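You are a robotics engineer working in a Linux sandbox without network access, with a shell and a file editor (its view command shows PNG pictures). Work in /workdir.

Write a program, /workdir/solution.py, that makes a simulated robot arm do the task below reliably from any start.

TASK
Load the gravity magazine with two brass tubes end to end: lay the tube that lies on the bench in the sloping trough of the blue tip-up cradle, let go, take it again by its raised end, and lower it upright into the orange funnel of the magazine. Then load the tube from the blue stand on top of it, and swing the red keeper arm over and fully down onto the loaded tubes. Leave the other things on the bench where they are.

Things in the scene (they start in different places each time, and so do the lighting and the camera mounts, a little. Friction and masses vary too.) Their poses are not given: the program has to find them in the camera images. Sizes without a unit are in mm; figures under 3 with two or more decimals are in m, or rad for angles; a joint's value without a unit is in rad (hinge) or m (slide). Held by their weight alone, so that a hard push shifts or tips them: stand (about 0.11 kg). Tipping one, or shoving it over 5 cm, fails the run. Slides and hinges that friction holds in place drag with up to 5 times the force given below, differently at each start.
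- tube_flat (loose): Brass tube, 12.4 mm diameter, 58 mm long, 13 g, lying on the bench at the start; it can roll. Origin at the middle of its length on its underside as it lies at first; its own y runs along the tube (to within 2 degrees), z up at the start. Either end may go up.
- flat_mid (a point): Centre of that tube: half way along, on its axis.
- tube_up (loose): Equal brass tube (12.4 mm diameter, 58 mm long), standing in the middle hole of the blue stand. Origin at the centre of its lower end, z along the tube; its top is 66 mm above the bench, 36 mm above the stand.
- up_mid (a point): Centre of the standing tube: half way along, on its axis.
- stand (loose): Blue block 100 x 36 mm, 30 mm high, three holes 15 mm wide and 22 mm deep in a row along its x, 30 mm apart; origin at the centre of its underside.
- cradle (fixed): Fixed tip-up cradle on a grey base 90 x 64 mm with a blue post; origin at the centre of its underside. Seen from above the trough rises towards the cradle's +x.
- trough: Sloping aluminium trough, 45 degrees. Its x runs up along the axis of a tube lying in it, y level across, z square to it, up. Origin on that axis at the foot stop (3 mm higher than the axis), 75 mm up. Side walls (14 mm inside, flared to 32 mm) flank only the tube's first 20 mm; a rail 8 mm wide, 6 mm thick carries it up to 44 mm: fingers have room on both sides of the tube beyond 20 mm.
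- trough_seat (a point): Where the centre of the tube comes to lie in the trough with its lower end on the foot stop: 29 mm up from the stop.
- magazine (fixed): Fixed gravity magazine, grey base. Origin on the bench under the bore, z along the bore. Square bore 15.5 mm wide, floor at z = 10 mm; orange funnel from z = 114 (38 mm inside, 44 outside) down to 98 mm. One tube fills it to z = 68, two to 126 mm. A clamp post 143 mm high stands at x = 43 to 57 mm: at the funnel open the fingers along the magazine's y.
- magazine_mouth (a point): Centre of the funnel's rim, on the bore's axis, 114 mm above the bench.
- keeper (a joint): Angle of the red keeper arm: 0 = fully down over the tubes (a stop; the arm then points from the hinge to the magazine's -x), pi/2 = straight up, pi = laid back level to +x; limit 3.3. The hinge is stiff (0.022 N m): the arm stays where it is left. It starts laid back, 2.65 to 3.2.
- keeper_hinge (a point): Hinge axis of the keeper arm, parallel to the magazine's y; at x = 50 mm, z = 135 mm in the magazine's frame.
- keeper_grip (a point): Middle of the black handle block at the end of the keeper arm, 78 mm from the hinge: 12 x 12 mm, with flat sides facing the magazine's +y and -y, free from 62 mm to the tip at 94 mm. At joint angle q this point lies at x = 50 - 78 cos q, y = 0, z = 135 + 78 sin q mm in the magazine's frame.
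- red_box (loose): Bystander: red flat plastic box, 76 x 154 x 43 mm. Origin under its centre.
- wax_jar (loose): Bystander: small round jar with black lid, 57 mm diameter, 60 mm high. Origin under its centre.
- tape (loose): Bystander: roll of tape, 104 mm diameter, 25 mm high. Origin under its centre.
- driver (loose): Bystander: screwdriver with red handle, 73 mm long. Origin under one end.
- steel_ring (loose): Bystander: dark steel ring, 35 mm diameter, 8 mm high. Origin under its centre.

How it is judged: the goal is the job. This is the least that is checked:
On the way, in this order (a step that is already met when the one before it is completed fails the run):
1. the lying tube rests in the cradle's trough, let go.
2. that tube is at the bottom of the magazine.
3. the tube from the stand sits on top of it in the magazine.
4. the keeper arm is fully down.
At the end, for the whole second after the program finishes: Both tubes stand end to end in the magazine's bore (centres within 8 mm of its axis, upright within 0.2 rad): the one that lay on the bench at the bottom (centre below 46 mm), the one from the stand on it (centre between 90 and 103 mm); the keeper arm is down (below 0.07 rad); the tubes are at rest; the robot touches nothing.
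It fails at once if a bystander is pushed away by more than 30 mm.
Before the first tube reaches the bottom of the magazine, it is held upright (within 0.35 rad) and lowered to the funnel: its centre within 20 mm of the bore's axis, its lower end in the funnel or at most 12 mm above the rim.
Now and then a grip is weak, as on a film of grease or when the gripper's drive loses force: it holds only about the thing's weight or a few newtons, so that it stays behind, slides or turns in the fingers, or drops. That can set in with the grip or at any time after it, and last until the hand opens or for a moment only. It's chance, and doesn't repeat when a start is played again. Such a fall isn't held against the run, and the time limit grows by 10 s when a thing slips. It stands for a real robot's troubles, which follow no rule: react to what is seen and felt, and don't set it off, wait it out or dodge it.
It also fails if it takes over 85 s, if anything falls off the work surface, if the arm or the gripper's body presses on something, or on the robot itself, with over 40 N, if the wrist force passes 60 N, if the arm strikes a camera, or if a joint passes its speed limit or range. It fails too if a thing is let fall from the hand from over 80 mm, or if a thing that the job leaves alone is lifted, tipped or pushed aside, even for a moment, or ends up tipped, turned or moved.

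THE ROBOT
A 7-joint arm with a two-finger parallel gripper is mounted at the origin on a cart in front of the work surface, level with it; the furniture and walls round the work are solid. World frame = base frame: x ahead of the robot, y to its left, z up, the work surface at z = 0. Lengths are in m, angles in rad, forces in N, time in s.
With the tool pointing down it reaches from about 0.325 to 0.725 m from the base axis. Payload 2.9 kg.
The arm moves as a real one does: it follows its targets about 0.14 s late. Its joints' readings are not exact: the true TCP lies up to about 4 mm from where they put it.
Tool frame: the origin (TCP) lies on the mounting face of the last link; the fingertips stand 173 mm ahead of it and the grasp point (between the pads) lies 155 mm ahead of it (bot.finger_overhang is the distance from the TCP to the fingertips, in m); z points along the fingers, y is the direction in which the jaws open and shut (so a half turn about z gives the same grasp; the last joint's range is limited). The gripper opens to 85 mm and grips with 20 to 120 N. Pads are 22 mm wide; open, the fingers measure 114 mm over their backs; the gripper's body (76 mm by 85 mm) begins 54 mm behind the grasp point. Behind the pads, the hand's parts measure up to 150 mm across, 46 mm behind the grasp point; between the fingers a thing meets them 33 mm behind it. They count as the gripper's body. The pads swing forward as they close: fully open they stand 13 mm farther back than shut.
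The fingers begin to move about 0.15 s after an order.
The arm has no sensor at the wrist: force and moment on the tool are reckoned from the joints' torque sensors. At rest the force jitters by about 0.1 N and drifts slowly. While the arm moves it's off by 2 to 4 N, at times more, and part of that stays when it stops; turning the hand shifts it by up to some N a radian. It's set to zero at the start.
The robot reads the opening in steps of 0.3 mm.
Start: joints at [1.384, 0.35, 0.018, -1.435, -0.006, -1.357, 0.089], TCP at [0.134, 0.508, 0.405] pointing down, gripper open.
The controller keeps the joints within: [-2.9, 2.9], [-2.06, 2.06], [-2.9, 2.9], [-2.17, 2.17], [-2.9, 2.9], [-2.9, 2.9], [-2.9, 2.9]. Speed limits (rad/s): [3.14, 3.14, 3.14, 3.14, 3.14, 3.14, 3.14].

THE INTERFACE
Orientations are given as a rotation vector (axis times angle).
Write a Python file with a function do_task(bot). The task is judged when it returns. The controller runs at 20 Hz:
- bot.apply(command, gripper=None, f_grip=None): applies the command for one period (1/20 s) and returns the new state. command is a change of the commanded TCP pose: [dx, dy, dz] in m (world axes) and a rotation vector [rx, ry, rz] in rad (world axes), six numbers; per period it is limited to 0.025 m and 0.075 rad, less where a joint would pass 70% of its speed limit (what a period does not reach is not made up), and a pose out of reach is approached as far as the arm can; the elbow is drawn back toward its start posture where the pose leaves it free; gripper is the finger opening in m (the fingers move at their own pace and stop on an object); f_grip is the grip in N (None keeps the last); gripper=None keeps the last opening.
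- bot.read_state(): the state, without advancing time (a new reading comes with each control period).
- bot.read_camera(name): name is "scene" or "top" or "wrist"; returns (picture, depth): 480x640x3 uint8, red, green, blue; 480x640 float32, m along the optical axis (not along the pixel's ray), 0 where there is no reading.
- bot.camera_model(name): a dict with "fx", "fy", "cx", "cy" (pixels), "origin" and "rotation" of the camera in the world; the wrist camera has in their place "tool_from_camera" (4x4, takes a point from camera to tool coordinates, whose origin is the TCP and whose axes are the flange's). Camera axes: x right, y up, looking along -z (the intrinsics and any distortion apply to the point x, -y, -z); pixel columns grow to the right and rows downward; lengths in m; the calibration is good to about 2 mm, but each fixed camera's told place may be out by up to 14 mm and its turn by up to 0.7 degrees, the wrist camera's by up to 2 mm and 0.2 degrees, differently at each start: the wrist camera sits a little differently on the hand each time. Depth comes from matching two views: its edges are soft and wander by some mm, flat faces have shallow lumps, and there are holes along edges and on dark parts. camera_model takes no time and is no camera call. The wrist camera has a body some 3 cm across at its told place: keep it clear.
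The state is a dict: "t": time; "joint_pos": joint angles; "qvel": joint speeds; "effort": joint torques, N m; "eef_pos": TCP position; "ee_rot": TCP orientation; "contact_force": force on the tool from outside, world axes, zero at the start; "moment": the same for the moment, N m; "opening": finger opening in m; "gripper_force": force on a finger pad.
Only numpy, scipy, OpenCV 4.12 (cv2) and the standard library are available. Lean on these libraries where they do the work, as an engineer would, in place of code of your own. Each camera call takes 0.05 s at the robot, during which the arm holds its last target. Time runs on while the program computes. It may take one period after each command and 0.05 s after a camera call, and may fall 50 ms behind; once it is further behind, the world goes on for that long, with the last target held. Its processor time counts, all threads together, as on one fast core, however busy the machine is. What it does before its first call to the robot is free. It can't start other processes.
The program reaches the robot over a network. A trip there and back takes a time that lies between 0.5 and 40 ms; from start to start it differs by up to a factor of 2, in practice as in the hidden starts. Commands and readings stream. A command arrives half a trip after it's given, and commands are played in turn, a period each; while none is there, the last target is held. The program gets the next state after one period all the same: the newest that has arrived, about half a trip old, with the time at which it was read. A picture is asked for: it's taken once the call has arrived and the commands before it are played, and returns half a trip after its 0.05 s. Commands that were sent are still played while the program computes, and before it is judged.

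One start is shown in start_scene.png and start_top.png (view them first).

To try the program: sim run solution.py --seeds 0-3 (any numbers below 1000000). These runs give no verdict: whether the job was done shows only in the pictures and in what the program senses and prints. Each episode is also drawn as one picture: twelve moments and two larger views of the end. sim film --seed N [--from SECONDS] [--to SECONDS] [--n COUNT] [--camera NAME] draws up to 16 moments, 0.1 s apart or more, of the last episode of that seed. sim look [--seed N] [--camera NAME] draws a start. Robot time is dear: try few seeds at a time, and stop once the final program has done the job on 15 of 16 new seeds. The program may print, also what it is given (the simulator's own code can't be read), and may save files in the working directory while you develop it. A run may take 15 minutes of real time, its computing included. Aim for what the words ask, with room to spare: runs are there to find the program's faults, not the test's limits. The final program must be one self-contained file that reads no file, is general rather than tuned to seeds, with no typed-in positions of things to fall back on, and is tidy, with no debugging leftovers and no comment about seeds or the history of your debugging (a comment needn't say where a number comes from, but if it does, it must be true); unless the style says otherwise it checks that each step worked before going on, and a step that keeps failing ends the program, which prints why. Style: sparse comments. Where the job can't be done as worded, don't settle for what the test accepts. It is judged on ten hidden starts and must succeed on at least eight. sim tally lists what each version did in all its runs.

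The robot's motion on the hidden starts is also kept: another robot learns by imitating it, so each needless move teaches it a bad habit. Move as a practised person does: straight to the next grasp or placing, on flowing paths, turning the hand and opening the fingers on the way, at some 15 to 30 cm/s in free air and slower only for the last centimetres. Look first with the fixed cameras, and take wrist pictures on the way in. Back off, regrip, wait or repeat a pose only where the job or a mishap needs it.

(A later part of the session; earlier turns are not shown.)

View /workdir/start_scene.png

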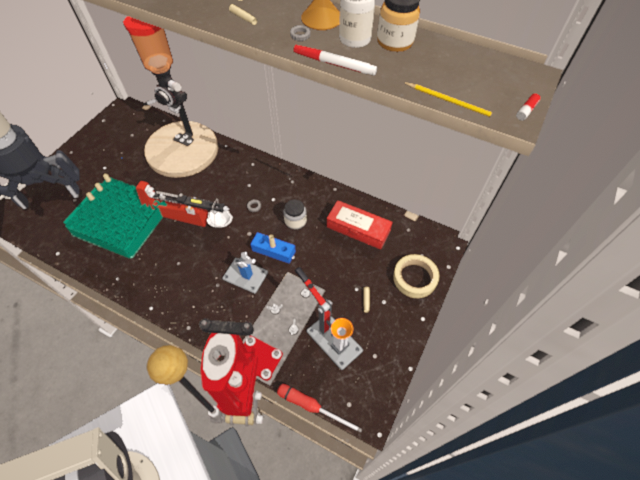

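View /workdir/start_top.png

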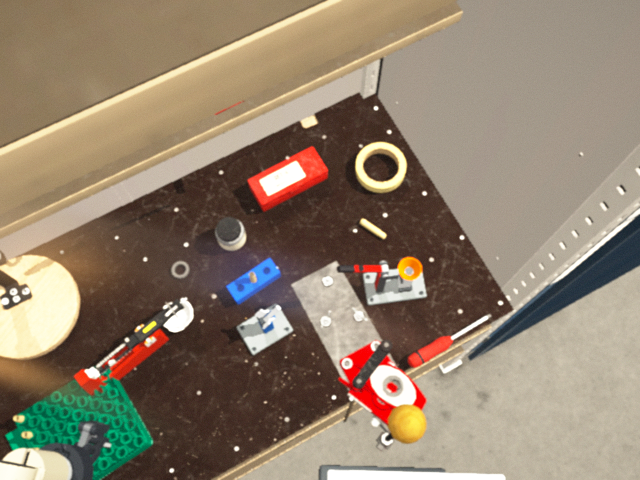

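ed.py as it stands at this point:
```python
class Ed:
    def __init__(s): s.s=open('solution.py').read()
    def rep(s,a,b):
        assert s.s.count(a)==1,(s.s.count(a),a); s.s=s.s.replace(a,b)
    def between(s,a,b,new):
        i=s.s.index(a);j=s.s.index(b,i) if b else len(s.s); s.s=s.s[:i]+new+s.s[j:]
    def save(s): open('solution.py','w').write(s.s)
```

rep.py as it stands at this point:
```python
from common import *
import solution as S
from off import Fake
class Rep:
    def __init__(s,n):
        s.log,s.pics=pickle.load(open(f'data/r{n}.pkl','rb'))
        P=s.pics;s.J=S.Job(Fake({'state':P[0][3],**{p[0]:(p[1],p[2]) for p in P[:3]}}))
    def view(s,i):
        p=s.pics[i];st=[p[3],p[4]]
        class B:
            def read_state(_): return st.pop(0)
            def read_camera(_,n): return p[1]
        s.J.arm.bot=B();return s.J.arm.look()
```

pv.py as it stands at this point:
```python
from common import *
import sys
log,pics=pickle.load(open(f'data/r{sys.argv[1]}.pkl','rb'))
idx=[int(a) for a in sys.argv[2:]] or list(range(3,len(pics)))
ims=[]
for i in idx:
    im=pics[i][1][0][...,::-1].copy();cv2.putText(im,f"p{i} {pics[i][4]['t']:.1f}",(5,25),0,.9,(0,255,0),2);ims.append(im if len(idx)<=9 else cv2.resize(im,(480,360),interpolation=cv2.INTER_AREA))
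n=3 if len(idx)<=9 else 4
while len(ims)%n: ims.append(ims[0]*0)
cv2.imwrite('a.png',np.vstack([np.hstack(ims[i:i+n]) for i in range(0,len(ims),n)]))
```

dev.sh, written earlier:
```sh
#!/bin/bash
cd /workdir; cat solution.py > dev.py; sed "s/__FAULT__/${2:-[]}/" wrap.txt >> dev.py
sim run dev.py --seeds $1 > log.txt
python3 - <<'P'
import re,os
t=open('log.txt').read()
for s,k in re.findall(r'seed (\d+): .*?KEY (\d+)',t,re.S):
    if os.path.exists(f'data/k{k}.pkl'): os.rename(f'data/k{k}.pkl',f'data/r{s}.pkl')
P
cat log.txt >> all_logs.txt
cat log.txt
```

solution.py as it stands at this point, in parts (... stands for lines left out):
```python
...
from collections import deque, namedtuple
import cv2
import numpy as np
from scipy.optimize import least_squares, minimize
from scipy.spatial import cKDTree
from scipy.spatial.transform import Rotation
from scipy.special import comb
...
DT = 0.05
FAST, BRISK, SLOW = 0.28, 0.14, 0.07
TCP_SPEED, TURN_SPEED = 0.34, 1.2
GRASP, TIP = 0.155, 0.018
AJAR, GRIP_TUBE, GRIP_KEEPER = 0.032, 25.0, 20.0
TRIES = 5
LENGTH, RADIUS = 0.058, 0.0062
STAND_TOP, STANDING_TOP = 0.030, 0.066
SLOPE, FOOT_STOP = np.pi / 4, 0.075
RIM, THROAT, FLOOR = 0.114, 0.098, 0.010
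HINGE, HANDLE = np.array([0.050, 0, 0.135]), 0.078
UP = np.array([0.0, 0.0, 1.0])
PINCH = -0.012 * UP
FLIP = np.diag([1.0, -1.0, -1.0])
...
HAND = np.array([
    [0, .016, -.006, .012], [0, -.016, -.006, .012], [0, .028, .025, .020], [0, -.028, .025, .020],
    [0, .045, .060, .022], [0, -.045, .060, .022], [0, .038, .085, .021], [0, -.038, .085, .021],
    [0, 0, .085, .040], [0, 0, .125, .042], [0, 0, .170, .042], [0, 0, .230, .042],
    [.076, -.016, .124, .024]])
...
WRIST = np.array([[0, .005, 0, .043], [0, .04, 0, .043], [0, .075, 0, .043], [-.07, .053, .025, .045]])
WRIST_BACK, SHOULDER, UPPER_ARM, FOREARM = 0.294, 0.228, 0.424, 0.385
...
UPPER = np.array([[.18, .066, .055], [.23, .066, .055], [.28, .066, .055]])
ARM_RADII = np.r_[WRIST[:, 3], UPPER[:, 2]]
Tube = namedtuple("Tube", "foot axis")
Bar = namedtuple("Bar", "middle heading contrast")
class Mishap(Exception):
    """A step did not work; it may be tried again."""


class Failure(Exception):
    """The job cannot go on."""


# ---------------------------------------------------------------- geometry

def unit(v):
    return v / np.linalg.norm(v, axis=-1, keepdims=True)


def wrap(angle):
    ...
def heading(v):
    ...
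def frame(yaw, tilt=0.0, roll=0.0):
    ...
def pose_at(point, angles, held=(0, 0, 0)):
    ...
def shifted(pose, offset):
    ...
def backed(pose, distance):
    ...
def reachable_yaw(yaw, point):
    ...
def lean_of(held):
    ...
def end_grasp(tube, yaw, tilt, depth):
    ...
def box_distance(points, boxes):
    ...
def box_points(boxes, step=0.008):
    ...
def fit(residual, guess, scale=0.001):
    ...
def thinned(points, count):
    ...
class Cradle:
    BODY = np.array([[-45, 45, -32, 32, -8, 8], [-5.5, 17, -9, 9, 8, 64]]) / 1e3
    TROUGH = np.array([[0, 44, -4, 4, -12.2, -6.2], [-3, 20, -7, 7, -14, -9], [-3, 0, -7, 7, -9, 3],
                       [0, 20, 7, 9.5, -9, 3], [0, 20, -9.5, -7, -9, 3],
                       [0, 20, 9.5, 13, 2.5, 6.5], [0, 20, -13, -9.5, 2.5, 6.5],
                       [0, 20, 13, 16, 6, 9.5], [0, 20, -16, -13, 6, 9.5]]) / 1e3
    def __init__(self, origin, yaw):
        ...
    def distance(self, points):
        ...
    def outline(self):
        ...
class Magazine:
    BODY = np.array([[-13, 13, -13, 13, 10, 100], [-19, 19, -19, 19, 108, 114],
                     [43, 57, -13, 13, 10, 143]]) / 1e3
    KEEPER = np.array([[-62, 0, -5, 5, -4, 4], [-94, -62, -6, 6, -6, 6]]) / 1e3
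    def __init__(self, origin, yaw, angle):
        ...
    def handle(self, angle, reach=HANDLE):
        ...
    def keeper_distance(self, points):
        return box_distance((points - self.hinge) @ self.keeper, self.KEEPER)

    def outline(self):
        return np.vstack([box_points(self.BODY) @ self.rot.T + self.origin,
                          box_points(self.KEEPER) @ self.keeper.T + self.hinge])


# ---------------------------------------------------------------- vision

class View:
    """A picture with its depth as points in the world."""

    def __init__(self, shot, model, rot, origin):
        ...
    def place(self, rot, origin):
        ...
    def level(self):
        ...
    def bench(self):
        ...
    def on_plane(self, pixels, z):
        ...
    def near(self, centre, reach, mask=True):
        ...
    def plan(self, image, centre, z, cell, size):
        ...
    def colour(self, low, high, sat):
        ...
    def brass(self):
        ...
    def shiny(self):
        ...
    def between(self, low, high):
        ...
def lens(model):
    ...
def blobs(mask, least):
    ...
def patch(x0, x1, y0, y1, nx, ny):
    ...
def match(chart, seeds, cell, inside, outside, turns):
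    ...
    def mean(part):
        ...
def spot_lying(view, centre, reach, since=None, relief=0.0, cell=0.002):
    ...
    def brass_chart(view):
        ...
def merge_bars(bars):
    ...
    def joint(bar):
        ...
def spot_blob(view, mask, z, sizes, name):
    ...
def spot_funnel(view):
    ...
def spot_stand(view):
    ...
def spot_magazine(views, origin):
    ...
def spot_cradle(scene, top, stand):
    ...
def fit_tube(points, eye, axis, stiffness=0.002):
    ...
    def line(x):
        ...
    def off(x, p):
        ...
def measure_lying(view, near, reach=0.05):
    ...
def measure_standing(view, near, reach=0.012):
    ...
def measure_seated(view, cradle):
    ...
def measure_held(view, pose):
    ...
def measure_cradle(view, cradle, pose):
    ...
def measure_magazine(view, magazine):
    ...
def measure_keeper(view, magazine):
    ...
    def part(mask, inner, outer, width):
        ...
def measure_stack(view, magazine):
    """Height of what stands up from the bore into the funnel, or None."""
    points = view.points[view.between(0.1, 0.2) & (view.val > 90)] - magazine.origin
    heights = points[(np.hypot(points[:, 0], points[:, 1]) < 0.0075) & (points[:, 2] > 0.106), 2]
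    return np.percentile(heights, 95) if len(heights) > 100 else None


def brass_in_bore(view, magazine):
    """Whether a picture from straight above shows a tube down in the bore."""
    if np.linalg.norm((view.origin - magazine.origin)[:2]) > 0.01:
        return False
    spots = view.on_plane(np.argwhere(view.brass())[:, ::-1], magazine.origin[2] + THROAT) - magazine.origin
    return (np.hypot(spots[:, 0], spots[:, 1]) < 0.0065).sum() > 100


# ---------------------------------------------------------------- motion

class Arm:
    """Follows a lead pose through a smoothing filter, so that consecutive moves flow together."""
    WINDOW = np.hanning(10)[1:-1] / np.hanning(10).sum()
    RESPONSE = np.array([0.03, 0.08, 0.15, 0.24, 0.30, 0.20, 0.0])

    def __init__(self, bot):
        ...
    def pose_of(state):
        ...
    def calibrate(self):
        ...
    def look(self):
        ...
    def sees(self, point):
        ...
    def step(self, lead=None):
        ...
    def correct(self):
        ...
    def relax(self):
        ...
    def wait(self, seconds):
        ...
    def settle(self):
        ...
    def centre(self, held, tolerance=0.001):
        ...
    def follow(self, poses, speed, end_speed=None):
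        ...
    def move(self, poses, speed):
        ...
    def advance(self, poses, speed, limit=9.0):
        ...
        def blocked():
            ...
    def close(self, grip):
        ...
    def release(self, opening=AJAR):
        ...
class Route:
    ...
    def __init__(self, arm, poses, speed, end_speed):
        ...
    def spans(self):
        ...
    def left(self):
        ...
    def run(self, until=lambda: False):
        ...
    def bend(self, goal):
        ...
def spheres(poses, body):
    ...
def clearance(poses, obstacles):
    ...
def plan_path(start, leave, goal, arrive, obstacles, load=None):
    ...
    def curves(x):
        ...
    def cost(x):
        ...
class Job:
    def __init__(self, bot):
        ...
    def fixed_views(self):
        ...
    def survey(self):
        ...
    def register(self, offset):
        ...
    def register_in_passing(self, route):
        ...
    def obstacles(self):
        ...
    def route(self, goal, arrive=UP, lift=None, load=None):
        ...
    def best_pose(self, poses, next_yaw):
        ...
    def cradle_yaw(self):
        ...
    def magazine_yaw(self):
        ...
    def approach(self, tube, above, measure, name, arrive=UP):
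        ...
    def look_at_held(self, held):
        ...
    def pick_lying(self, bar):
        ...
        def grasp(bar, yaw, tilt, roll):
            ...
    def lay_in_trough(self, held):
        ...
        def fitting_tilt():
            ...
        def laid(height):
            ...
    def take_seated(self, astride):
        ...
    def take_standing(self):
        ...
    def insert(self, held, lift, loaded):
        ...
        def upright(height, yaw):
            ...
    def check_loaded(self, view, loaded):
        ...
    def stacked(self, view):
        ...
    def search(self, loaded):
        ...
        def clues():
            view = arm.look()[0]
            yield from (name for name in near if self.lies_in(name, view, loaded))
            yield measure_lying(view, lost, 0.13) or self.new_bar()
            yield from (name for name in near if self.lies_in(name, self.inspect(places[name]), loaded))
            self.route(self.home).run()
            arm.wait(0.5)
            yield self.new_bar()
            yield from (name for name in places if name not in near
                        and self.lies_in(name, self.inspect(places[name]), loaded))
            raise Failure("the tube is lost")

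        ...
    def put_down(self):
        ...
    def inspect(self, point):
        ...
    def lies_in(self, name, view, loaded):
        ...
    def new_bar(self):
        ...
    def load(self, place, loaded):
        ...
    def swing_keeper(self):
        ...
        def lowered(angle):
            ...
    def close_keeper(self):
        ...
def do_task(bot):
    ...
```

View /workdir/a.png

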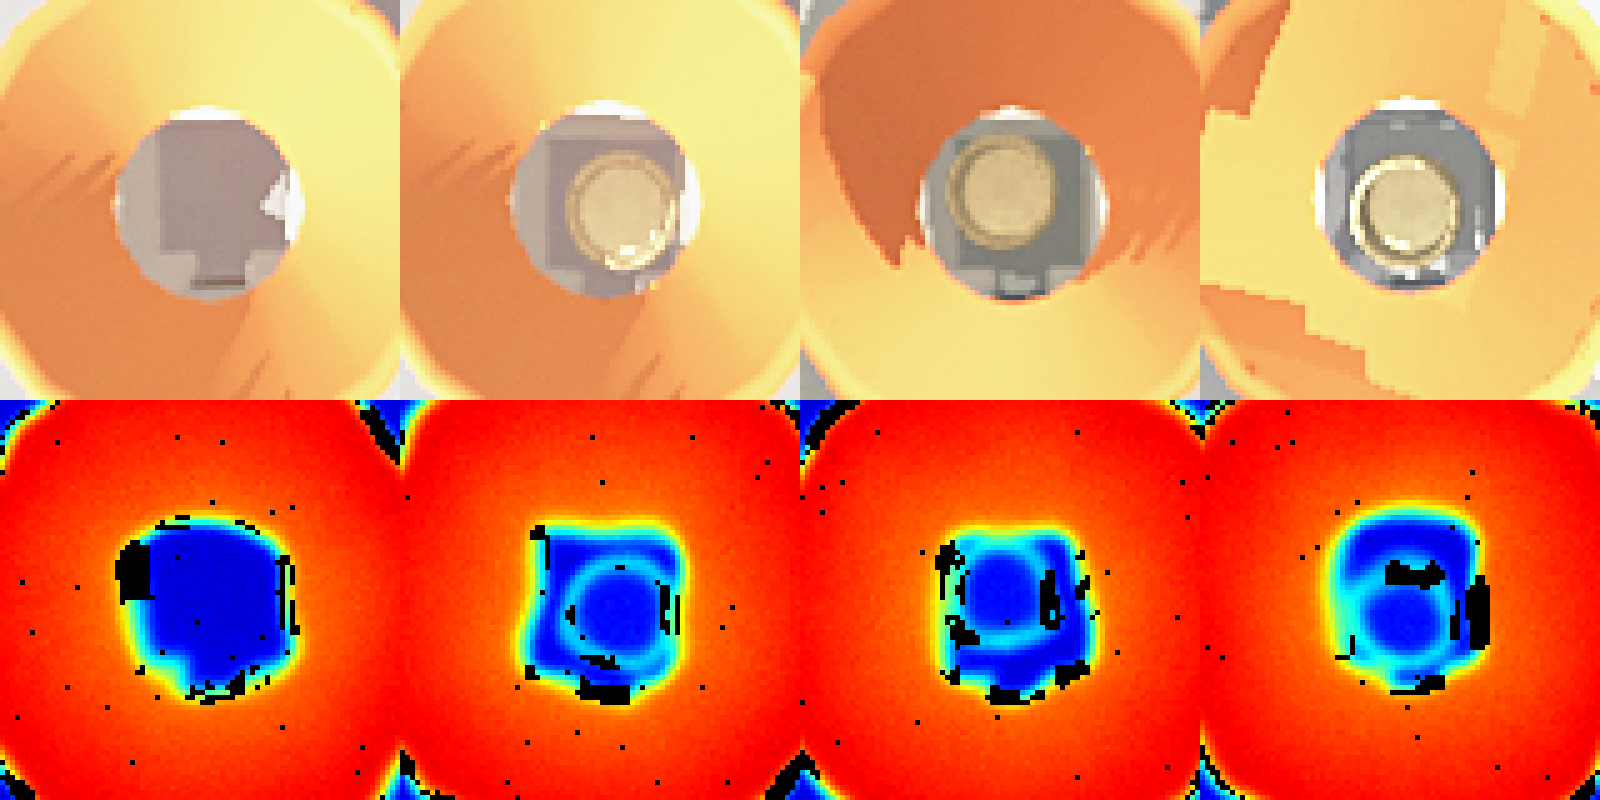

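```bash
cd /workdir && cat > e.py <<'E'
from ed import *
e=Ed()
e.between('def brass_in_bore','# ------------------------------------------------'+'---------------- motion','''def brass_in_bore(view, magazine):
    """Whether a picture from straight above shows a tube down in the bore."""
    magazine = measure_magazine(view, magazine) or magazine
    points = view.points[view.brass() & view.between(FLOOR, FLOOR + LENGTH + 0.008)] - magazine.origin
    return (np.hypot(points[:, 0], points[:, 1]) < 0.007).sum() > 80


''')
e.rep('''            yield from (name for name in near if self.lies_in(name, self.inspect(places[name]), loaded))
            self.route''','''            for name in near:
                view = self.inspect(places[name])
                yield name if self.lies_in(name, view, loaded) else measure_lying(view, lost, 0.13)
            self.route''')
e.save()
E
python3 e.py; cat > bore2.py <<'E'
from rep import *
for n in list(range(11,25)):
    R=Rep(n)
    for i,p in enumerate(R.pics):
        if p[0]!='wrist' or i<3: continue
        v,pose=R.view(i)
        m=S.measure_magazine(v,R.J.magazine) or R.J.magazine
        pts=v.points[v.brass()&v.between(S.FLOOR,0.076)]-m.origin
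        c=(np.hypot(pts[:,0],pts[:,1])<0.007).sum()
        if c: print(n,i,round(p[4]['t'],1),c)
R=Rep(20);v,pose=R.view(12);print(S.measure_lying(v,R.J.magazine.origin,0.13), R.J.magazine.origin)
E
python3 bore2.py; grep -E "seed [0-9]+: |peaks" all_logs.txt | tail -50 | cut -c1-220
```

```text
11 12 17.8 70
12 9 13.0 19
12 12 17.7 70
13 15 22.6 61
13 19 30.1 3
14 9 12.9 30
14 12 17.9 70
14 15 23.2 3
15 8 11.6 3
15 9 13.7 7
15 12 18.6 70
16 8 11.7 2
16 12 18.4 77
16 15 23.9 5
17 8 11.4 2
17 9 12.9 8
17 12 17.8 70
17 16 24.9 15
18 9 12.7 12
18 12 17.5 86
20 9 12.3 3
20 15 18.5 1
20 16 20.7 13
20 17 21.9 315
21 9 11.5 1
21 10 13.6 16
21 13 19.3 56
21 19 28.7 54
21 22 35.5 1
21 23 36.3 4
22 13 18.7 2
22 19 28.1 15
23 12 15.9 2
23 13 18.4 15
23 16 19.7 364
23 19 24.8 13
24 12 16.6 1
24 13 18.9 48
24 16 20.2 265
24 19 25.2 91
None [ 0.4858 -0.0019  0.    ]
seed 7: stopped at 22.29 s: the arm or the gripper's body pressed on something with over 40 N (arm upper on lever_press_c10) (22.29 s, 0.22 s of it while the program computed)
  peaks (forces smoothed over 0.04 s; joint_speed as a share of its limit): {'wrist_N': 11.36, 'joint_speed': 0.45}
seed 8: ran (25.91 s, 0.13 s of it while the program computed)
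  peaks (forces smoothed over 0.04 s; joint_speed as a share of its limit): {'wrist_N': 10.38, 'joint_speed': 0.48}
seed 7: ran (29.05 s, 0.23 s of it while the program computed)
  peaks (forces smoothed over 0.04 s; joint_speed as a share of its limit): {'wrist_N': 18.65, 'joint_speed': 0.47}
seed 9: stopped at 9.18 s: the force at the wrist passed 60 N (9.18 s, 0.15 s of it while the program computed)
  peaks (forces smoothed over 0.04 s; joint_speed as a share of its limit): {'wrist_N': 60.28, 'joint_speed': 0.37}
seed 10: ran (31.21 s, 0.23 s of it while the program computed)
  peaks (forces smoothed over 0.04 s; joint_speed as a share of its limit): {'wrist_N': 17.7, 'joint_speed': 0.45}
seed 11: ran (26.22 s, 0.31 s of it while the program computed)
  peaks (forces smoothed over 0.04 s; joint_speed as a share of its limit): {'wrist_N': 16.71, 'joint_speed': 0.53}
seed 12: ran (26.34 s, 0.27 s of it while the program computed)
  peaks (forces smoothed over 0.04 s; joint_speed as a share of its limit): {'wrist_N': 16.45, 'joint_speed': 0.45}
seed 13: ran (31.16 s, 0.24 s of it while the program computed)
  peaks (forces smoothed over 0.04 s; joint_speed as a share of its limit): {'wrist_N': 18.02, 'joint_speed': 0.44}
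seed 14: ran (26.69 s, 0.22 s of it while the program computed)
  peaks (forces smoothed over 0.04 s; joint_speed as a share of its limit): {'wrist_N': 17.2, 'joint_speed': 0.45}
seed 15: ran (30.97 s, 0.31 s of it while the program computed)
  peaks (forces smoothed over 0.04 s; joint_speed as a share of its limit): {'wrist_N': 21.86, 'joint_speed': 0.45}
seed 16: ran (27.18 s, 0.14 s of it while the program computed)
  peaks (forces smoothed over 0.04 s; joint_speed as a share of its limit): {'wrist_N': 17.82, 'joint_speed': 0.52}
seed 17: ran (26.27 s, 0.2 s of it while the program computed)
  peaks (forces smoothed over 0.04 s; joint_speed as a share of its limit): {'wrist_N': 16.18, 'joint_speed': 0.45}
seed 18: ran (26.21 s, 0.19 s of it while the program computed)
  peaks (forces smoothed over 0.04 s; joint_speed as a share of its limit): {'wrist_N': 20.93, 'joint_speed': 0.43}
seed 13: ran (31.47 s, 0.19 s of it while the program computed)
  peaks (forces smoothed over 0.04 s; joint_speed as a share of its limit): {'wrist_N': 18.23, 'joint_speed': 0.44}
seed 15: ran (27.54 s, 0.23 s of it while the program computed)
  peaks (forces smoothed over 0.04 s; joint_speed as a share of its limit): {'wrist_N': 22.53, 'joint_speed': 0.45}
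seed 16: ran (27.47 s, 0.28 s of it while the program computed)
  peaks (forces smoothed over 0.04 s; joint_speed as a share of its limit): {'wrist_N': 18.37, 'joint_speed': 0.52}
seed 19: ran (28.1 s, 0.22 s of it while the program computed)
  peaks (forces smoothed over 0.04 s; joint_speed as a share of its limit): {'wrist_N': 21.19, 'joint_speed': 0.41}
seed 19: ran (21.9 s, 0.51 s of it while the program computed)
  peaks (forces smoothed over 0.04 s; joint_speed as a share of its limit): {'wrist_N': 5.81, 'joint_speed': 0.44}
seed 20: ran (38.15 s, 0.3 s of it while the program computed)
  peaks (forces smoothed over 0.04 s; joint_speed as a share of its limit): {'wrist_N': 18.32, 'joint_speed': 0.43}
seed 21: ran (47.49 s, 0.32 s of it while the program computed)
  peaks (forces smoothed over 0.04 s; joint_speed as a share of its limit): {'wrist_N': 24.12, 'joint_speed': 0.44}
seed 22: ran (42.58 s, 0.28 s of it while the program computed)
  peaks (forces smoothed over 0.04 s; joint_speed as a share of its limit): {'wrist_N': 49.83, 'joint_speed': 0.45}
seed 19: ran (17.98 s, 0.38 s of it while the program computed)
  peaks (forces smoothed over 0.04 s; joint_speed as a share of its limit): {'wrist_N': 5.17, 'joint_speed': 0.41}
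seed 20: ran (23.17 s, 0.19 s of it while the program computed)
  peaks (forces smoothed over 0.04 s; joint_speed as a share of its limit): {'wrist_N': 4.84, 'joint_speed': 0.43}
seed 23: ran (33.98 s, 0.32 s of it while the program computed)
  peaks (forces smoothed over 0.04 s; joint_speed as a share of its limit): {'wrist_N': 19.36, 'joint_speed': 0.42}
seed 24: ran (34.41 s, 0.3 s of it while the program computed)
  peaks (forces smoothed over 0.04 s; joint_speed as a share of its limit): {'wrist_N': 31.79, 'joint_speed': 0.43}
```

```bash
cd /workdir && sed -i 's/< 0.007).sum() > 80/< 0.007).sum() > 120/' solution.py && grep -n -B3 "injected" all_logs.txt | tail -60 | cut -c1-150; tail -3 dev.py >/dev/null; grep _FAULT dev.py | head -1
```

```text
--
1423-       8.32 p8 seated: Tube [401.4 305.   76.4] [ 29.3 -64.4  70.7]
1424-       9.22- 9.62 close None err [-0.3  0.7  0.9] dF [ 0.6 -2.4  2.2] trim [-2.3  1.7  0.3] open 11.1
1425-     9.62 insert
1426:      ** injected fault
--
1472-       8.02 p8 seated: Tube [413.4 281.8  76.8] [ 30.8 -63.7  70.7]
1473-       8.92- 9.27 close None err [-0.1  0.6  0.8] dF [ 0.9 -2.7  2.8] trim [-2.1  1.6  0.3] open 11.1
1474-     9.27 insert
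1475:      ** injected fault
--
1565-      15.35-16.15 advance True err [-1.  -0.8  2.5] dF [ 0.8 -0.   1.2] trim [-2.7  0.6 -0.9] open 32.1
1566-      16.15-16.50 close None err [-0.8 -0.2 -0.4] dF [-0.3  0.3  1.8] trim [-2.1  0.7 -0.8] open 11.1
1567-    16.50 insert
1568:      ** injected fault
--
1599-      31.65 p21 keeper: Mag [521.1   6.5   2. ] 99.6 q=2.977
1600-      31.65-32.45 advance True err [-0.  -2.   1.7] dF [0.7 2.6 3.3] trim [-2.2  0.3 -1.2] open 32.1
1601-      32.45-32.80 close None err [ 0.3  0.1 -0.5] dF [ 0.3 -0.3 -0.4] trim [-2.1  0.9 -1.1] open 11.4
1602:      ** injected fault
--
1657-      14.74-15.54 advance True err [-0.9 -0.9  2.4] dF [0.3 1.5 0.8] trim [-2.8  0.1 -1.1] open 32.1
1658-      15.54-15.89 close None err [-1.  -0.3 -0.6] dF [-0.3 -0.6  1.8] trim [-2.3  0.3 -1. ] open 11.1
1659-    15.89 insert
1660:      ** injected fault
--
1691-      30.86 p21 keeper: Mag [502.1 -11.7   3.8] 112.3 q=2.922
1692-      30.86-31.61 advance True err [ 0.2 -2.2  3.1] dF [-0.   0.8  1.2] trim [-2.1 -0.  -1.1] open 32.1
1693-      31.61-31.96 close None err [ 0.1  0.  -0.4] dF [-0.2 -0.7 -1.1] trim [-2.   0.7 -1.1] open 11.4
1694:      ** injected fault
--
1731-       8.28 p8 seated: Tube [401.8 305.1  76.2] [ 28.5 -64.7  70.7]
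1732-       9.23- 9.63 close None err [-0.2  1.5  0.9] dF [ 0.3 -2.1  2.5] trim [-2.3  2.3  0.3] open 11.1
1733-     9.63 insert
1734:      ** injected fault
--
1784-       8.07 p8 seated: Tube [414.  282.1  76.7] [ 30.6 -63.8  70.7]
1785-       8.97- 9.32 close None err [-0.2  0.8  0.8] dF [ 0.8 -1.8  2.1] trim [-2.   1.8  0.3] open 11.1
1786-     9.32 insert
1787:      ** injected fault
--
1821-       3.34- 4.09 advance True err [-0.9 -0.4  2.4] dF [-0.4 -1.   0.5] trim [-2.4  0.7 -0.7] open 32.1
1822-       4.09- 4.49 close None err [-0.4  0.9  0.1] dF [-0.  -0.3  0.7] trim [-1.9  0.6 -0.7] open 11.1
1823-     4.49 lay_in_trough
1824:      ** injected fault
--
1846-    14.12 insert
1847-      15.93 p12 held: Tube [ -1.9  -0.  -55.8] [  0.2   0.  100. ]
1848-      15.93 p12 magazine: Mag [517.4   8.    2.5] 98.3 q=3.142
1849:      ** injected fault
--
1888-       3.18- 3.93 advance True err [-0.9 -0.4  2.4] dF [ 1.1 -0.7  1.3] trim [-2.1  0.9 -1. ] open 32.1
1889-       3.93- 4.33 close None err [-0.3 -0.5 -1.1] dF [-0.8 -0.5  6.7] trim [-1.6  1.2 -0.9] open 11.1
1890-     4.33 lay_in_trough
1891:      ** injected fault
--
1913-    14.61 insert
1914-      16.57 p12 held: Tube [ -0.5  -0.  -56.3] [ -0.3   0.  100. ]
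1915-      16.57 p12 magazine: Mag [500.9  -2.7   1.4] 108.0 q=3.142
1916:      ** injected fault
_FAULT = [('lay_in_trough',1,0.6,0.0128,4),('insert',1,2.2,0.025,5)]
```

```bash
cd /workdir && sed -n 1786,1800p all_logs.txt | cut -c1-130; ./dev.sh 20 "[('insert',1,1.3,0.03,6),('swing_keeper',1,2.7,0.03,6)]" | cut -c1-150
```

```text
     9.32 insert
      ** injected fault
      10.82 MISHAP it slipped from the fingers
    Tube 1: it slipped from the fingers.
    10.82 search
      11.12-11.42 release None err [0.  1.7 2.4] dF [ 1.7  2.7 -0.6] trim [-2.6 -1.3  0.1] open 20.7
      12.32 p9 lying: None
    12.43 inspect
      13.59 p12 stack: None
    13.59 take_standing
      15.20 p13 standing: Tube [487.5 291.8  10.4] [  0.   0. 100.]
      15.40 p14 standing: Tube [487.7 292.   10.4] [  0.   0. 100.]
      15.40-16.20 advance True err [-1.1 -0.9  2.4] dF [ 1.3  1.6 -0. ] trim [-2.6 -0.3 -1. ] open 32.1
      16.20-16.55 close None err [-1.5 -0.7 -0.9] dF [-0.3 -0.9  2.2] trim [-1.9 -0.  -0.9] open 11.1
    16.55 insert
seed 20: stopped at 40.26 s: the program stopped with an error, or used up its computing time (40.26 s, 0.18 s of it while the program computed)
  peaks (forces smoothed over 0.04 s; joint_speed as a share of its limit): {'wrist_N': 21.68, 'joint_speed': 0.43}
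  printed:
    Traceback (most recent call last):
      File "/workdir/dev.py", line 1206, in do_task
        dump()
        ~~~~^^
      File "/workdir/dev.py", line 1190, in dump
        _pk.dump((rec.log,rec.pics),open(f'/workdir/data/k{k}.pkl','wb')); print('KEY',k)
        ~~~~~~~~^^^^^^^^^^^^^^^^^^^^^^^^^^^^^^^^^^^^^^^^^^^^^^^^^^^^^^^^^
    OSError: [Errno 27] File too large
     0.26 pick_lying [597.7  76.3   6.2] 150.0 c147
       2.12 p3 standing: Tube [488.2 291.8   9.3] [  0.   0. 100.]
       3.02 p4 lying: [603.2  79.    8.3] 152.6 c48
       3.23 p5 lying: [603.2  79.1   8.3] 153.8 c112
       3.23- 3.98 advance True err [-0.8 -0.2  2.4] dF [-0.2 -1.6  0.6] trim [-2.2 -0.8 -0.8] open 32.1
       3.98- 4.33 close None err [-0.5  0.  -0.2] dF [ 0.7 -0.2  1.4] trim [-1.8 -0.6 -0.8] open 11.1
     4.33 lay_in_trough
       5.67 p6 held: Tube [ 38.8  -0.  -13.3] [-100.     0.     0.2]
       5.67 p6 cradle: None
       6.08 p7 held: Tube [ 39.1   0.  -13.3] [-100.    -0.    -0.1]
       6.08 p7 cradle: Cr [416.7 282.7   2.3] -64.0
       6.08- 6.78 advance True err [ 0.8 -1.   2.2] dF [-0.6 -1.6  0.3] trim [-1.6 -0.4 -1.4] open 11.1
       6.78- 6.98 release None err [-0.4  0.6 -0.7] dF [ 1.1 -0.9 -0.3] trim [-2.   0.2 -1.7] open 17.0
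     6.98 take_seated
       8.03 p8 seated: Tube [414.1 282.   76.2] [ 31.  -63.5  70.7]
       8.93- 9.28 close None err [-0.2  0.7  0.8] dF [ 0.9 -2.6  2.8] trim [-2.1  1.6  0.3] open 11.1
     9.28 insert
      ** injected fault
      11.09 p9 held: None
      11.09 MISHAP the tube is not in the fingers
    Tube 1: the tube is not in the fingers.
    11.09 search
      11.39-11.69 release None err [-0.4 -1.3  1.2] dF [ 0.6  1.2 -0.1] trim [-2.1 -0.7 -0.4] open 20.7
      12.59 p10 magazine: Mag [490.9  -2.    1.4] 111.7 q=2.983
      12.59 p10 lying: None
    12.70 pick_lying [642.2  13.6   6.2] 105.0 c139
    KEY 43100
      13.84 p13 lying: [661.3  18.6   8.3] 103.1 c114
      14.24 p14 lying: [661.6  17.1   8.4] 103.1 c137
      14.24-14.99 advance True err [0.5 4.9 3.5] dF [1.2 0.6 0.5] trim [-3.3 -0.4 -0.6] open 32.1
      14.99-15.34 close None err [-0.7 -3.6  0.4] dF [-0.1  0.1  3. ] trim [-3.  -0.8 -0.8] open 11.1
    15.34 lay_in_trough
      16.95 p15 held: Tube [ 42.3  -0.  -14.9] [-100.     0.     0.3]
      16.95 p15 cradle: None
      17.35 p16 held: Tube [ 42.5   0.  -21.2] [-99.3  -0.   12.2]
      17.35 p16 cradle: Cr [416.1 282.8   2.6] -64.3
      17.35-18.00 advance True err [0.2 0.5 1.8] dF [ 0.6  1.1 -0.9] trim [-1.5 -0.6 -0.6] open 10.8
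      18.00-18.25 release None err [ 2.  -3.5  0.1] dF [-0.1 -0.5  0.2] trim [-2.8  0.7 -1.2] open 24.1
    18.25 take_seated
      19.26 p17 seated: Tube [414.1 282.   76.4] [ 30.7 -63.7  70.7]
      20.21-20.56 close None err [-0.1  1.9  0.6] dF [ 0.5 -0.8  0.3] trim [-1.7  2.5  0.4] open 11.1
    20.56 insert
      22.36 p18 held: Tube [ -1.8   0.  -55.9] [ -0.2  -0.  100. ]
      22.36 p18 magazine: Mag [491.4  -2.5   1.3] 111.7 q=2.983
      22.96-23.66 advance True err [-0.3 -0.8  3.1] dF [-0.5 -1.  -0.4] trim [-1.7  1.1  0.6] open 11.1
      23.66-23.86 release None err [ 0.1 -0.4  1.3] dF [-0.1  0.4 -0.3] trim [-1.6  1.4  0.2] open 17.0
      24.17 p19 keeper: Mag [491.4  -2.5   1.3] 114.0 q=2.693
      24.17 p19 stack: None
    24.17 take_standing
      25.57 p20 standing: Tube [487.2 291.9   9.7] [  0.   0. 100.]
      25.77 p21 standing: Tube [487.8 291.9   9.7] [  0.   0. 100.]
      25.77-26.57 advance True err [-1.1 -0.6  2.5] dF [-1.1  0.7  0.6] trim [-2.5 -0.3 -0.9] open 32.1
      26.57-26.93 close None err [-1.4 -0.7 -0.8] dF [0.3 0.2 2.7] trim [-1.8 -0.1 -0.8] open 11.1
    26.93 insert
      28.82 p22 held: Tube [ -0.3  -0.  -58.1] [ -0.8   0.  100. ]
      28.82 p22 magazine: Mag [491.   -1.7   1.4] 114.0 q=2.693
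      29.38-30.07 advance True err [-0.2 -0.4  2.6] dF [-0.6  0.3  0. ] trim [-1.6 -0.2 -0.5] open 11.1
      30.07-30.27 release None err [ 0.1 -0.4  0.2] dF [-0.2 -0.5  0.1] trim [-1.6  0.1 -0.6] open 17.0
      30.58 p23 keeper: Mag [491.   -1.7   1.4] 114.1 q=2.682
      30.58 p23 stack: 0.1248488197568804
    30.58 close_keeper
    30.58 swing_keeper
      31.38 p24 keeper: Mag [491.   -1.7   1.4] 113.7 q=2.685
      31.38-32.18 advance True err [ 0.4 -1.7  2. ] dF [-1.3  0.5 -0.3] trim [-1.9  0.1 -1. ] open 32.1
      32.18-32.53 close None err [ 0.4  0.3 -0.3] dF [ 0.1  0.1 -0.2] trim [-1.9  0.6 -1. ] open 11.4
      ** injected fault
      33.84 p25 keeper: Mag [491.   -1.7   1.4] 113.7 q=1.619
      33.99 MISHAP it slipped from the fingers
    Keeper: it slipped from the fingers.
      33.99-34.29 release None err [-0.2  1.2  2.7] dF [ 0.2  1.8 -0.7] trim [-1.9  0.6 -1. ] open 20.7
      35.04 p26 keeper: Mag [491.   -1.7   1.4] 113.7 q=1.642
    35.04 swing_keeper
      35.80 p27 keeper: Mag [491.   -1.7   1.4] 113.7 q=1.616
      35.80-36.60 advance True err [ 0.  -1.8  1.8] dF [-0.9  1.5  0.2] trim [-1.9 -0.1 -1.1] open 32.1
      36.60-36.95 close None err [ 0.  -0.3 -0.5] dF [-1.1  0.4  2.6] trim [-1.9  0.7 -1. ] open 11.6
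      37.70 p28 keeper: Mag [491.   -1.7   1.4] 113.7 q=0.965
      38.26 p29 keeper: Mag [491.   -1.7   1.4] 113.7 q=0.402
      38.26-39.21 advance False err [ 0.   0.  -0.4] dF [-1.9 -0.9 15.1] trim [-1.9  0.7 -1. ] open 11.6
      39.31-39.51 release None err [-0.4  0.3 -2.3] dF [  0.1  -0.2 -22.8] trim [-1.9  0.7 -1. ] open 17.3
      40.26 p30 keeper: Mag [491.   -1.7   1.4] 113.7 q=0.020
    Both tubes are loaded and the keeper is down.
seed 20 drawn, picture: /workdir/pics/film_62_20.png
1 run
```

```bash
cd /workdir && rm -f data/k*.pkl && python3 - <<'E'
s=open('wrap.txt').read()
s=s.replace("_pk.dump((rec.log,rec.pics),","_pk.dump((rec.log,rec.pics[:27]),")
s=s.replace("            if n=='pick_lying' and 'search' in calls: dump()\n","")
open('wrap.txt','w').write(s)
E
./dev.sh 25 "[('lay_in_trough',1,0.7,0.0121,8)]" | cut -c1-150 | head -60; python3 - <<'E'
import pickle
log,p=pickle.load(open('/workdir/data/r25.pkl','rb'))
for c,g,st in log:
    if 4.8<st['t']<6.2: print(round(st['t'],2),g,round(st['opening']*1e3,1),round(float(st['gripper_force']),1))
E
```

```text
seed 25: ran (28.38 s, 0.23 s of it while the program computed)
  peaks (forces smoothed over 0.04 s; joint_speed as a share of its limit): {'wrist_N': 18.96, 'joint_speed': 0.49}
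  printed:
     0.26 pick_lying [602.  102.9   6.2] 75.0 c158
       2.02 p3 standing: Tube [492.9 308.3  10.5] [  0.   0. 100.]
       2.98 p4 lying: [608.  103.6   8.6] 79.9 c121
       3.24 p5 lying: [606.7 103.7   9.2] 78.5 c134
       3.24- 3.99 advance True err [-0.7  0.1  2.1] dF [-1.   0.6 -0.2] trim [-2.4  0.7 -1.1] open 32.1
       3.99- 4.39 close None err [-0.3 -0.2 -0.6] dF [ 0.3 -0.1  3.2] trim [-2.   0.8 -1. ] open 11.1
     4.39 lay_in_trough
      ** injected fault
       5.80 p6 held: Tube [ 39.4  -0.  -12.9] [-100.    0.   -1.]
       5.80 p6 cradle: Cr [376.2 314.2   3. ] -70.8
       6.27 p7 held: Tube [ 39.6   0.  -12.9] [-100.    -0.    -1.1]
       6.27 p7 cradle: Cr [376.  314.6   2.8] -70.9
       6.27- 6.97 advance True err [-0.3  2.5  2.6] dF [-2.2  2.3 -0.6] trim [-1.3  0.3 -0.7] open 11.1
       6.97- 7.22 release None err [ 2.2 -1.3  0.6] dF [0.3 0.2 1. ] trim [-2.3  0.8 -1.1] open 23.0
     7.22 take_seated
       8.28 p8 seated: Tube [375.5 314.3  76.6] [ 23.2 -66.8  70.7]
       9.18- 9.57 close None err [-2.7  1.5 -0.6] dF [ 1.3 -0.3 -0. ] trim [-3.3  3.   0.2] open 11.4
     9.57 insert
      11.58 p9 held: Tube [ -1.5  -0.  -54.5] [  0.4   0.  100. ]
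      11.58 p9 magazine: None
      12.59 p10 held: Tube [ -1.5  -0.  -54.6] [  0.6   0.  100. ]
      12.59 p10 magazine: Mag [492.7 -20.9   2.9] 104.1 q=2.931
      13.14-13.79 advance True err [-0.4 -0.6  3.9] dF [-0.2  0.6  1.2] trim [-1.7  1.1  0.4] open 11.4
      13.79-14.04 release None err [-0.  -0.6  1.1] dF [-1.5  0.6  0.2] trim [-1.5  1.6 -0.1] open 23.3
      14.36 p11 keeper: Mag [492.7 -20.9   2.9] 106.3 q=2.654
      14.36 p11 stack: None
    14.36 take_standing
      15.92 p12 standing: Tube [493.  308.1  10.9] [  0.   0. 100.]
      16.12 p13 standing: Tube [493.  308.3  10.8] [  0.   0. 100.]
      16.12-16.93 advance True err [-0.8 -1.   2.8] dF [-0.3 -1.   0.6] trim [-2.9  0.3 -1. ] open 32.1
      16.93-17.32 close None err [-1.1 -0.3 -0.5] dF [0.4 0.6 1.8] trim [-2.3  0.6 -0.9] open 11.1
    17.32 insert
      19.48 p14 held: Tube [ -0.1  -0.  -59. ] [ -0.3   0.  100. ]
      19.48 p14 magazine: Mag [492.5 -20.8   2.3] 106.3 q=2.654
      19.93-20.62 advance True err [-0.2  0.3  3.1] dF [ 0.4 -0.3  0.6] trim [-1.7  0.1 -0.7] open 11.9
      20.62-20.88 release None err [ 0.   0.3 -0.1] dF [-0.1 -0.3  0.9] trim [-1.6 -0.1 -0.7] open 24.1
      21.19 p15 keeper: Mag [492.5 -20.8   2.3] 106.3 q=2.630
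      21.19 p15 stack: 0.12430420210584998
    21.19 close_keeper
    21.19 swing_keeper
      22.05 p16 keeper: Mag [492.5 -20.8   2.3] 105.7 q=2.633
      22.05-22.85 advance True err [ 0.1 -2.   2. ] dF [0.3 2.1 2.8] trim [-2.1  0.1 -1.3] open 32.1
      22.85-23.25 close None err [ 0.2  0.1 -0.5] dF [ 1.4 -1.  -2.5] trim [-2.   0.8 -1.2] open 11.4
      24.51 p17 keeper: Mag [492.5 -20.8   2.3] 105.7 q=1.131
      25.07 p18 keeper: Mag [492.5 -20.8   2.3] 105.7 q=0.455
      25.07-25.98 advance True err [ 0.4 -0.8  1.7] dF [-0.8 -0.6  4. ] trim [-2.   0.8 -1.2] open 11.4
      26.07-26.32 release None err [-2.9  0.3 -2.1] dF [ -4.    1.  -13.3] trim [-2.   0.8 -1.2] open 23.6
      27.08 p19 keeper: Mag [492.5 -20.8   2.3] 105.7 q=0.013
    Both tubes are loaded and the keeper is down.
    KEY 71312
seed 25 drawn, picture: /workdir/pics/film_63_25.png
1 run
4.84 0.0 11.1 26.6
4.89 0.0 11.1 26.6
4.94 0.0 11.1 26.6
4.99 0.0 11.1 26.6
5.04 0.0 11.1 26.6
5.09 0.0 11.1 26.6
5.14 0.0121 11.1 26.6
5.19 0.0121 11.1 26.6
5.24 0.0121 11.1 26.6
5.29 0.0121 11.9 5.1
5.34 0.0121 12.2 4.1
5.39 0.0121 12.2 4.1
5.44 0.0121 12.2 4.1
5.49 0.0121 12.2 4.1
5.54 0.0 12.2 4.1
5.59 0.0 12.2 4.1
5.64 0.0 12.2 4.1
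5.69 0.0 11.1 26.2
5.74 0.0 11.1 26.2
5.85 0.0 11.1 26.2
5.9 0.0 11.1 26.2
5.95 0.0 11.1 26.2
6.0 0.0 11.1 26.2
6.05 0.0 11.1 26.2
6.1 0.0 11.1 26.2
6.15 0.0 11.1 26.2
```

```bash
cd /workdir && python3 pv.py 25 9 10 14; cat > t.py <<'E'
from rep import *
R=Rep(25)
for i in (9,10,14):
    v,pose=R.view(i);o=np.array([.4927,-.0209,.0025])
    print(R.J.magazine.origin,v.bench(),pose)
    c=v.near(o+0.106*S.UP,np.array([.035,.035,.006]))
    m=cv2.inRange(v.points,tuple(o+[-.02,-.02,.1]),tuple(o+[.02,.02,.112]))>0
    print(len(c),len(v.near(o+0.106*S.UP,np.array([.035,.035,.006]),v.colour(6,20,125))),[np.percentile(x[m],[10,30,50,70,90]) for x in (v.hue,v.sat,v.val)])
E
python3 t.py
```

View /workdir/a.png

```text
[ 0.4868 -0.023   0.    ] 0.0028972928412258625 [ 0.4939 -0.0015  0.2109  1.8246 -0.0424 -0.0108]
1123 245 [array([13., 22., 24., 25., 27.]), array([109., 119., 122., 130., 162.]), array([244., 247., 247., 247., 247.])]
[ 0.4868 -0.023   0.    ] 0.0029258709400892258 [ 0.4952 -0.013   0.2082  1.8208  0.0046 -0.0056]
2479 1257 [array([12. , 13.6, 21. , 24. , 25. ]), array([115. , 120. , 133. , 159. , 164.8]), array([243., 246., 247., 247., 247.])]
[ 0.4868 -0.023   0.    ] 0.0022578188218176365 [ 0.4979 -0.0178  0.2115  1.8534  0.0013 -0.0046]
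2686 1484 [array([13., 14., 20., 24., 26.]), array([114., 120., 135., 159., 163.]), array([244., 246., 247., 247., 247.])]
```

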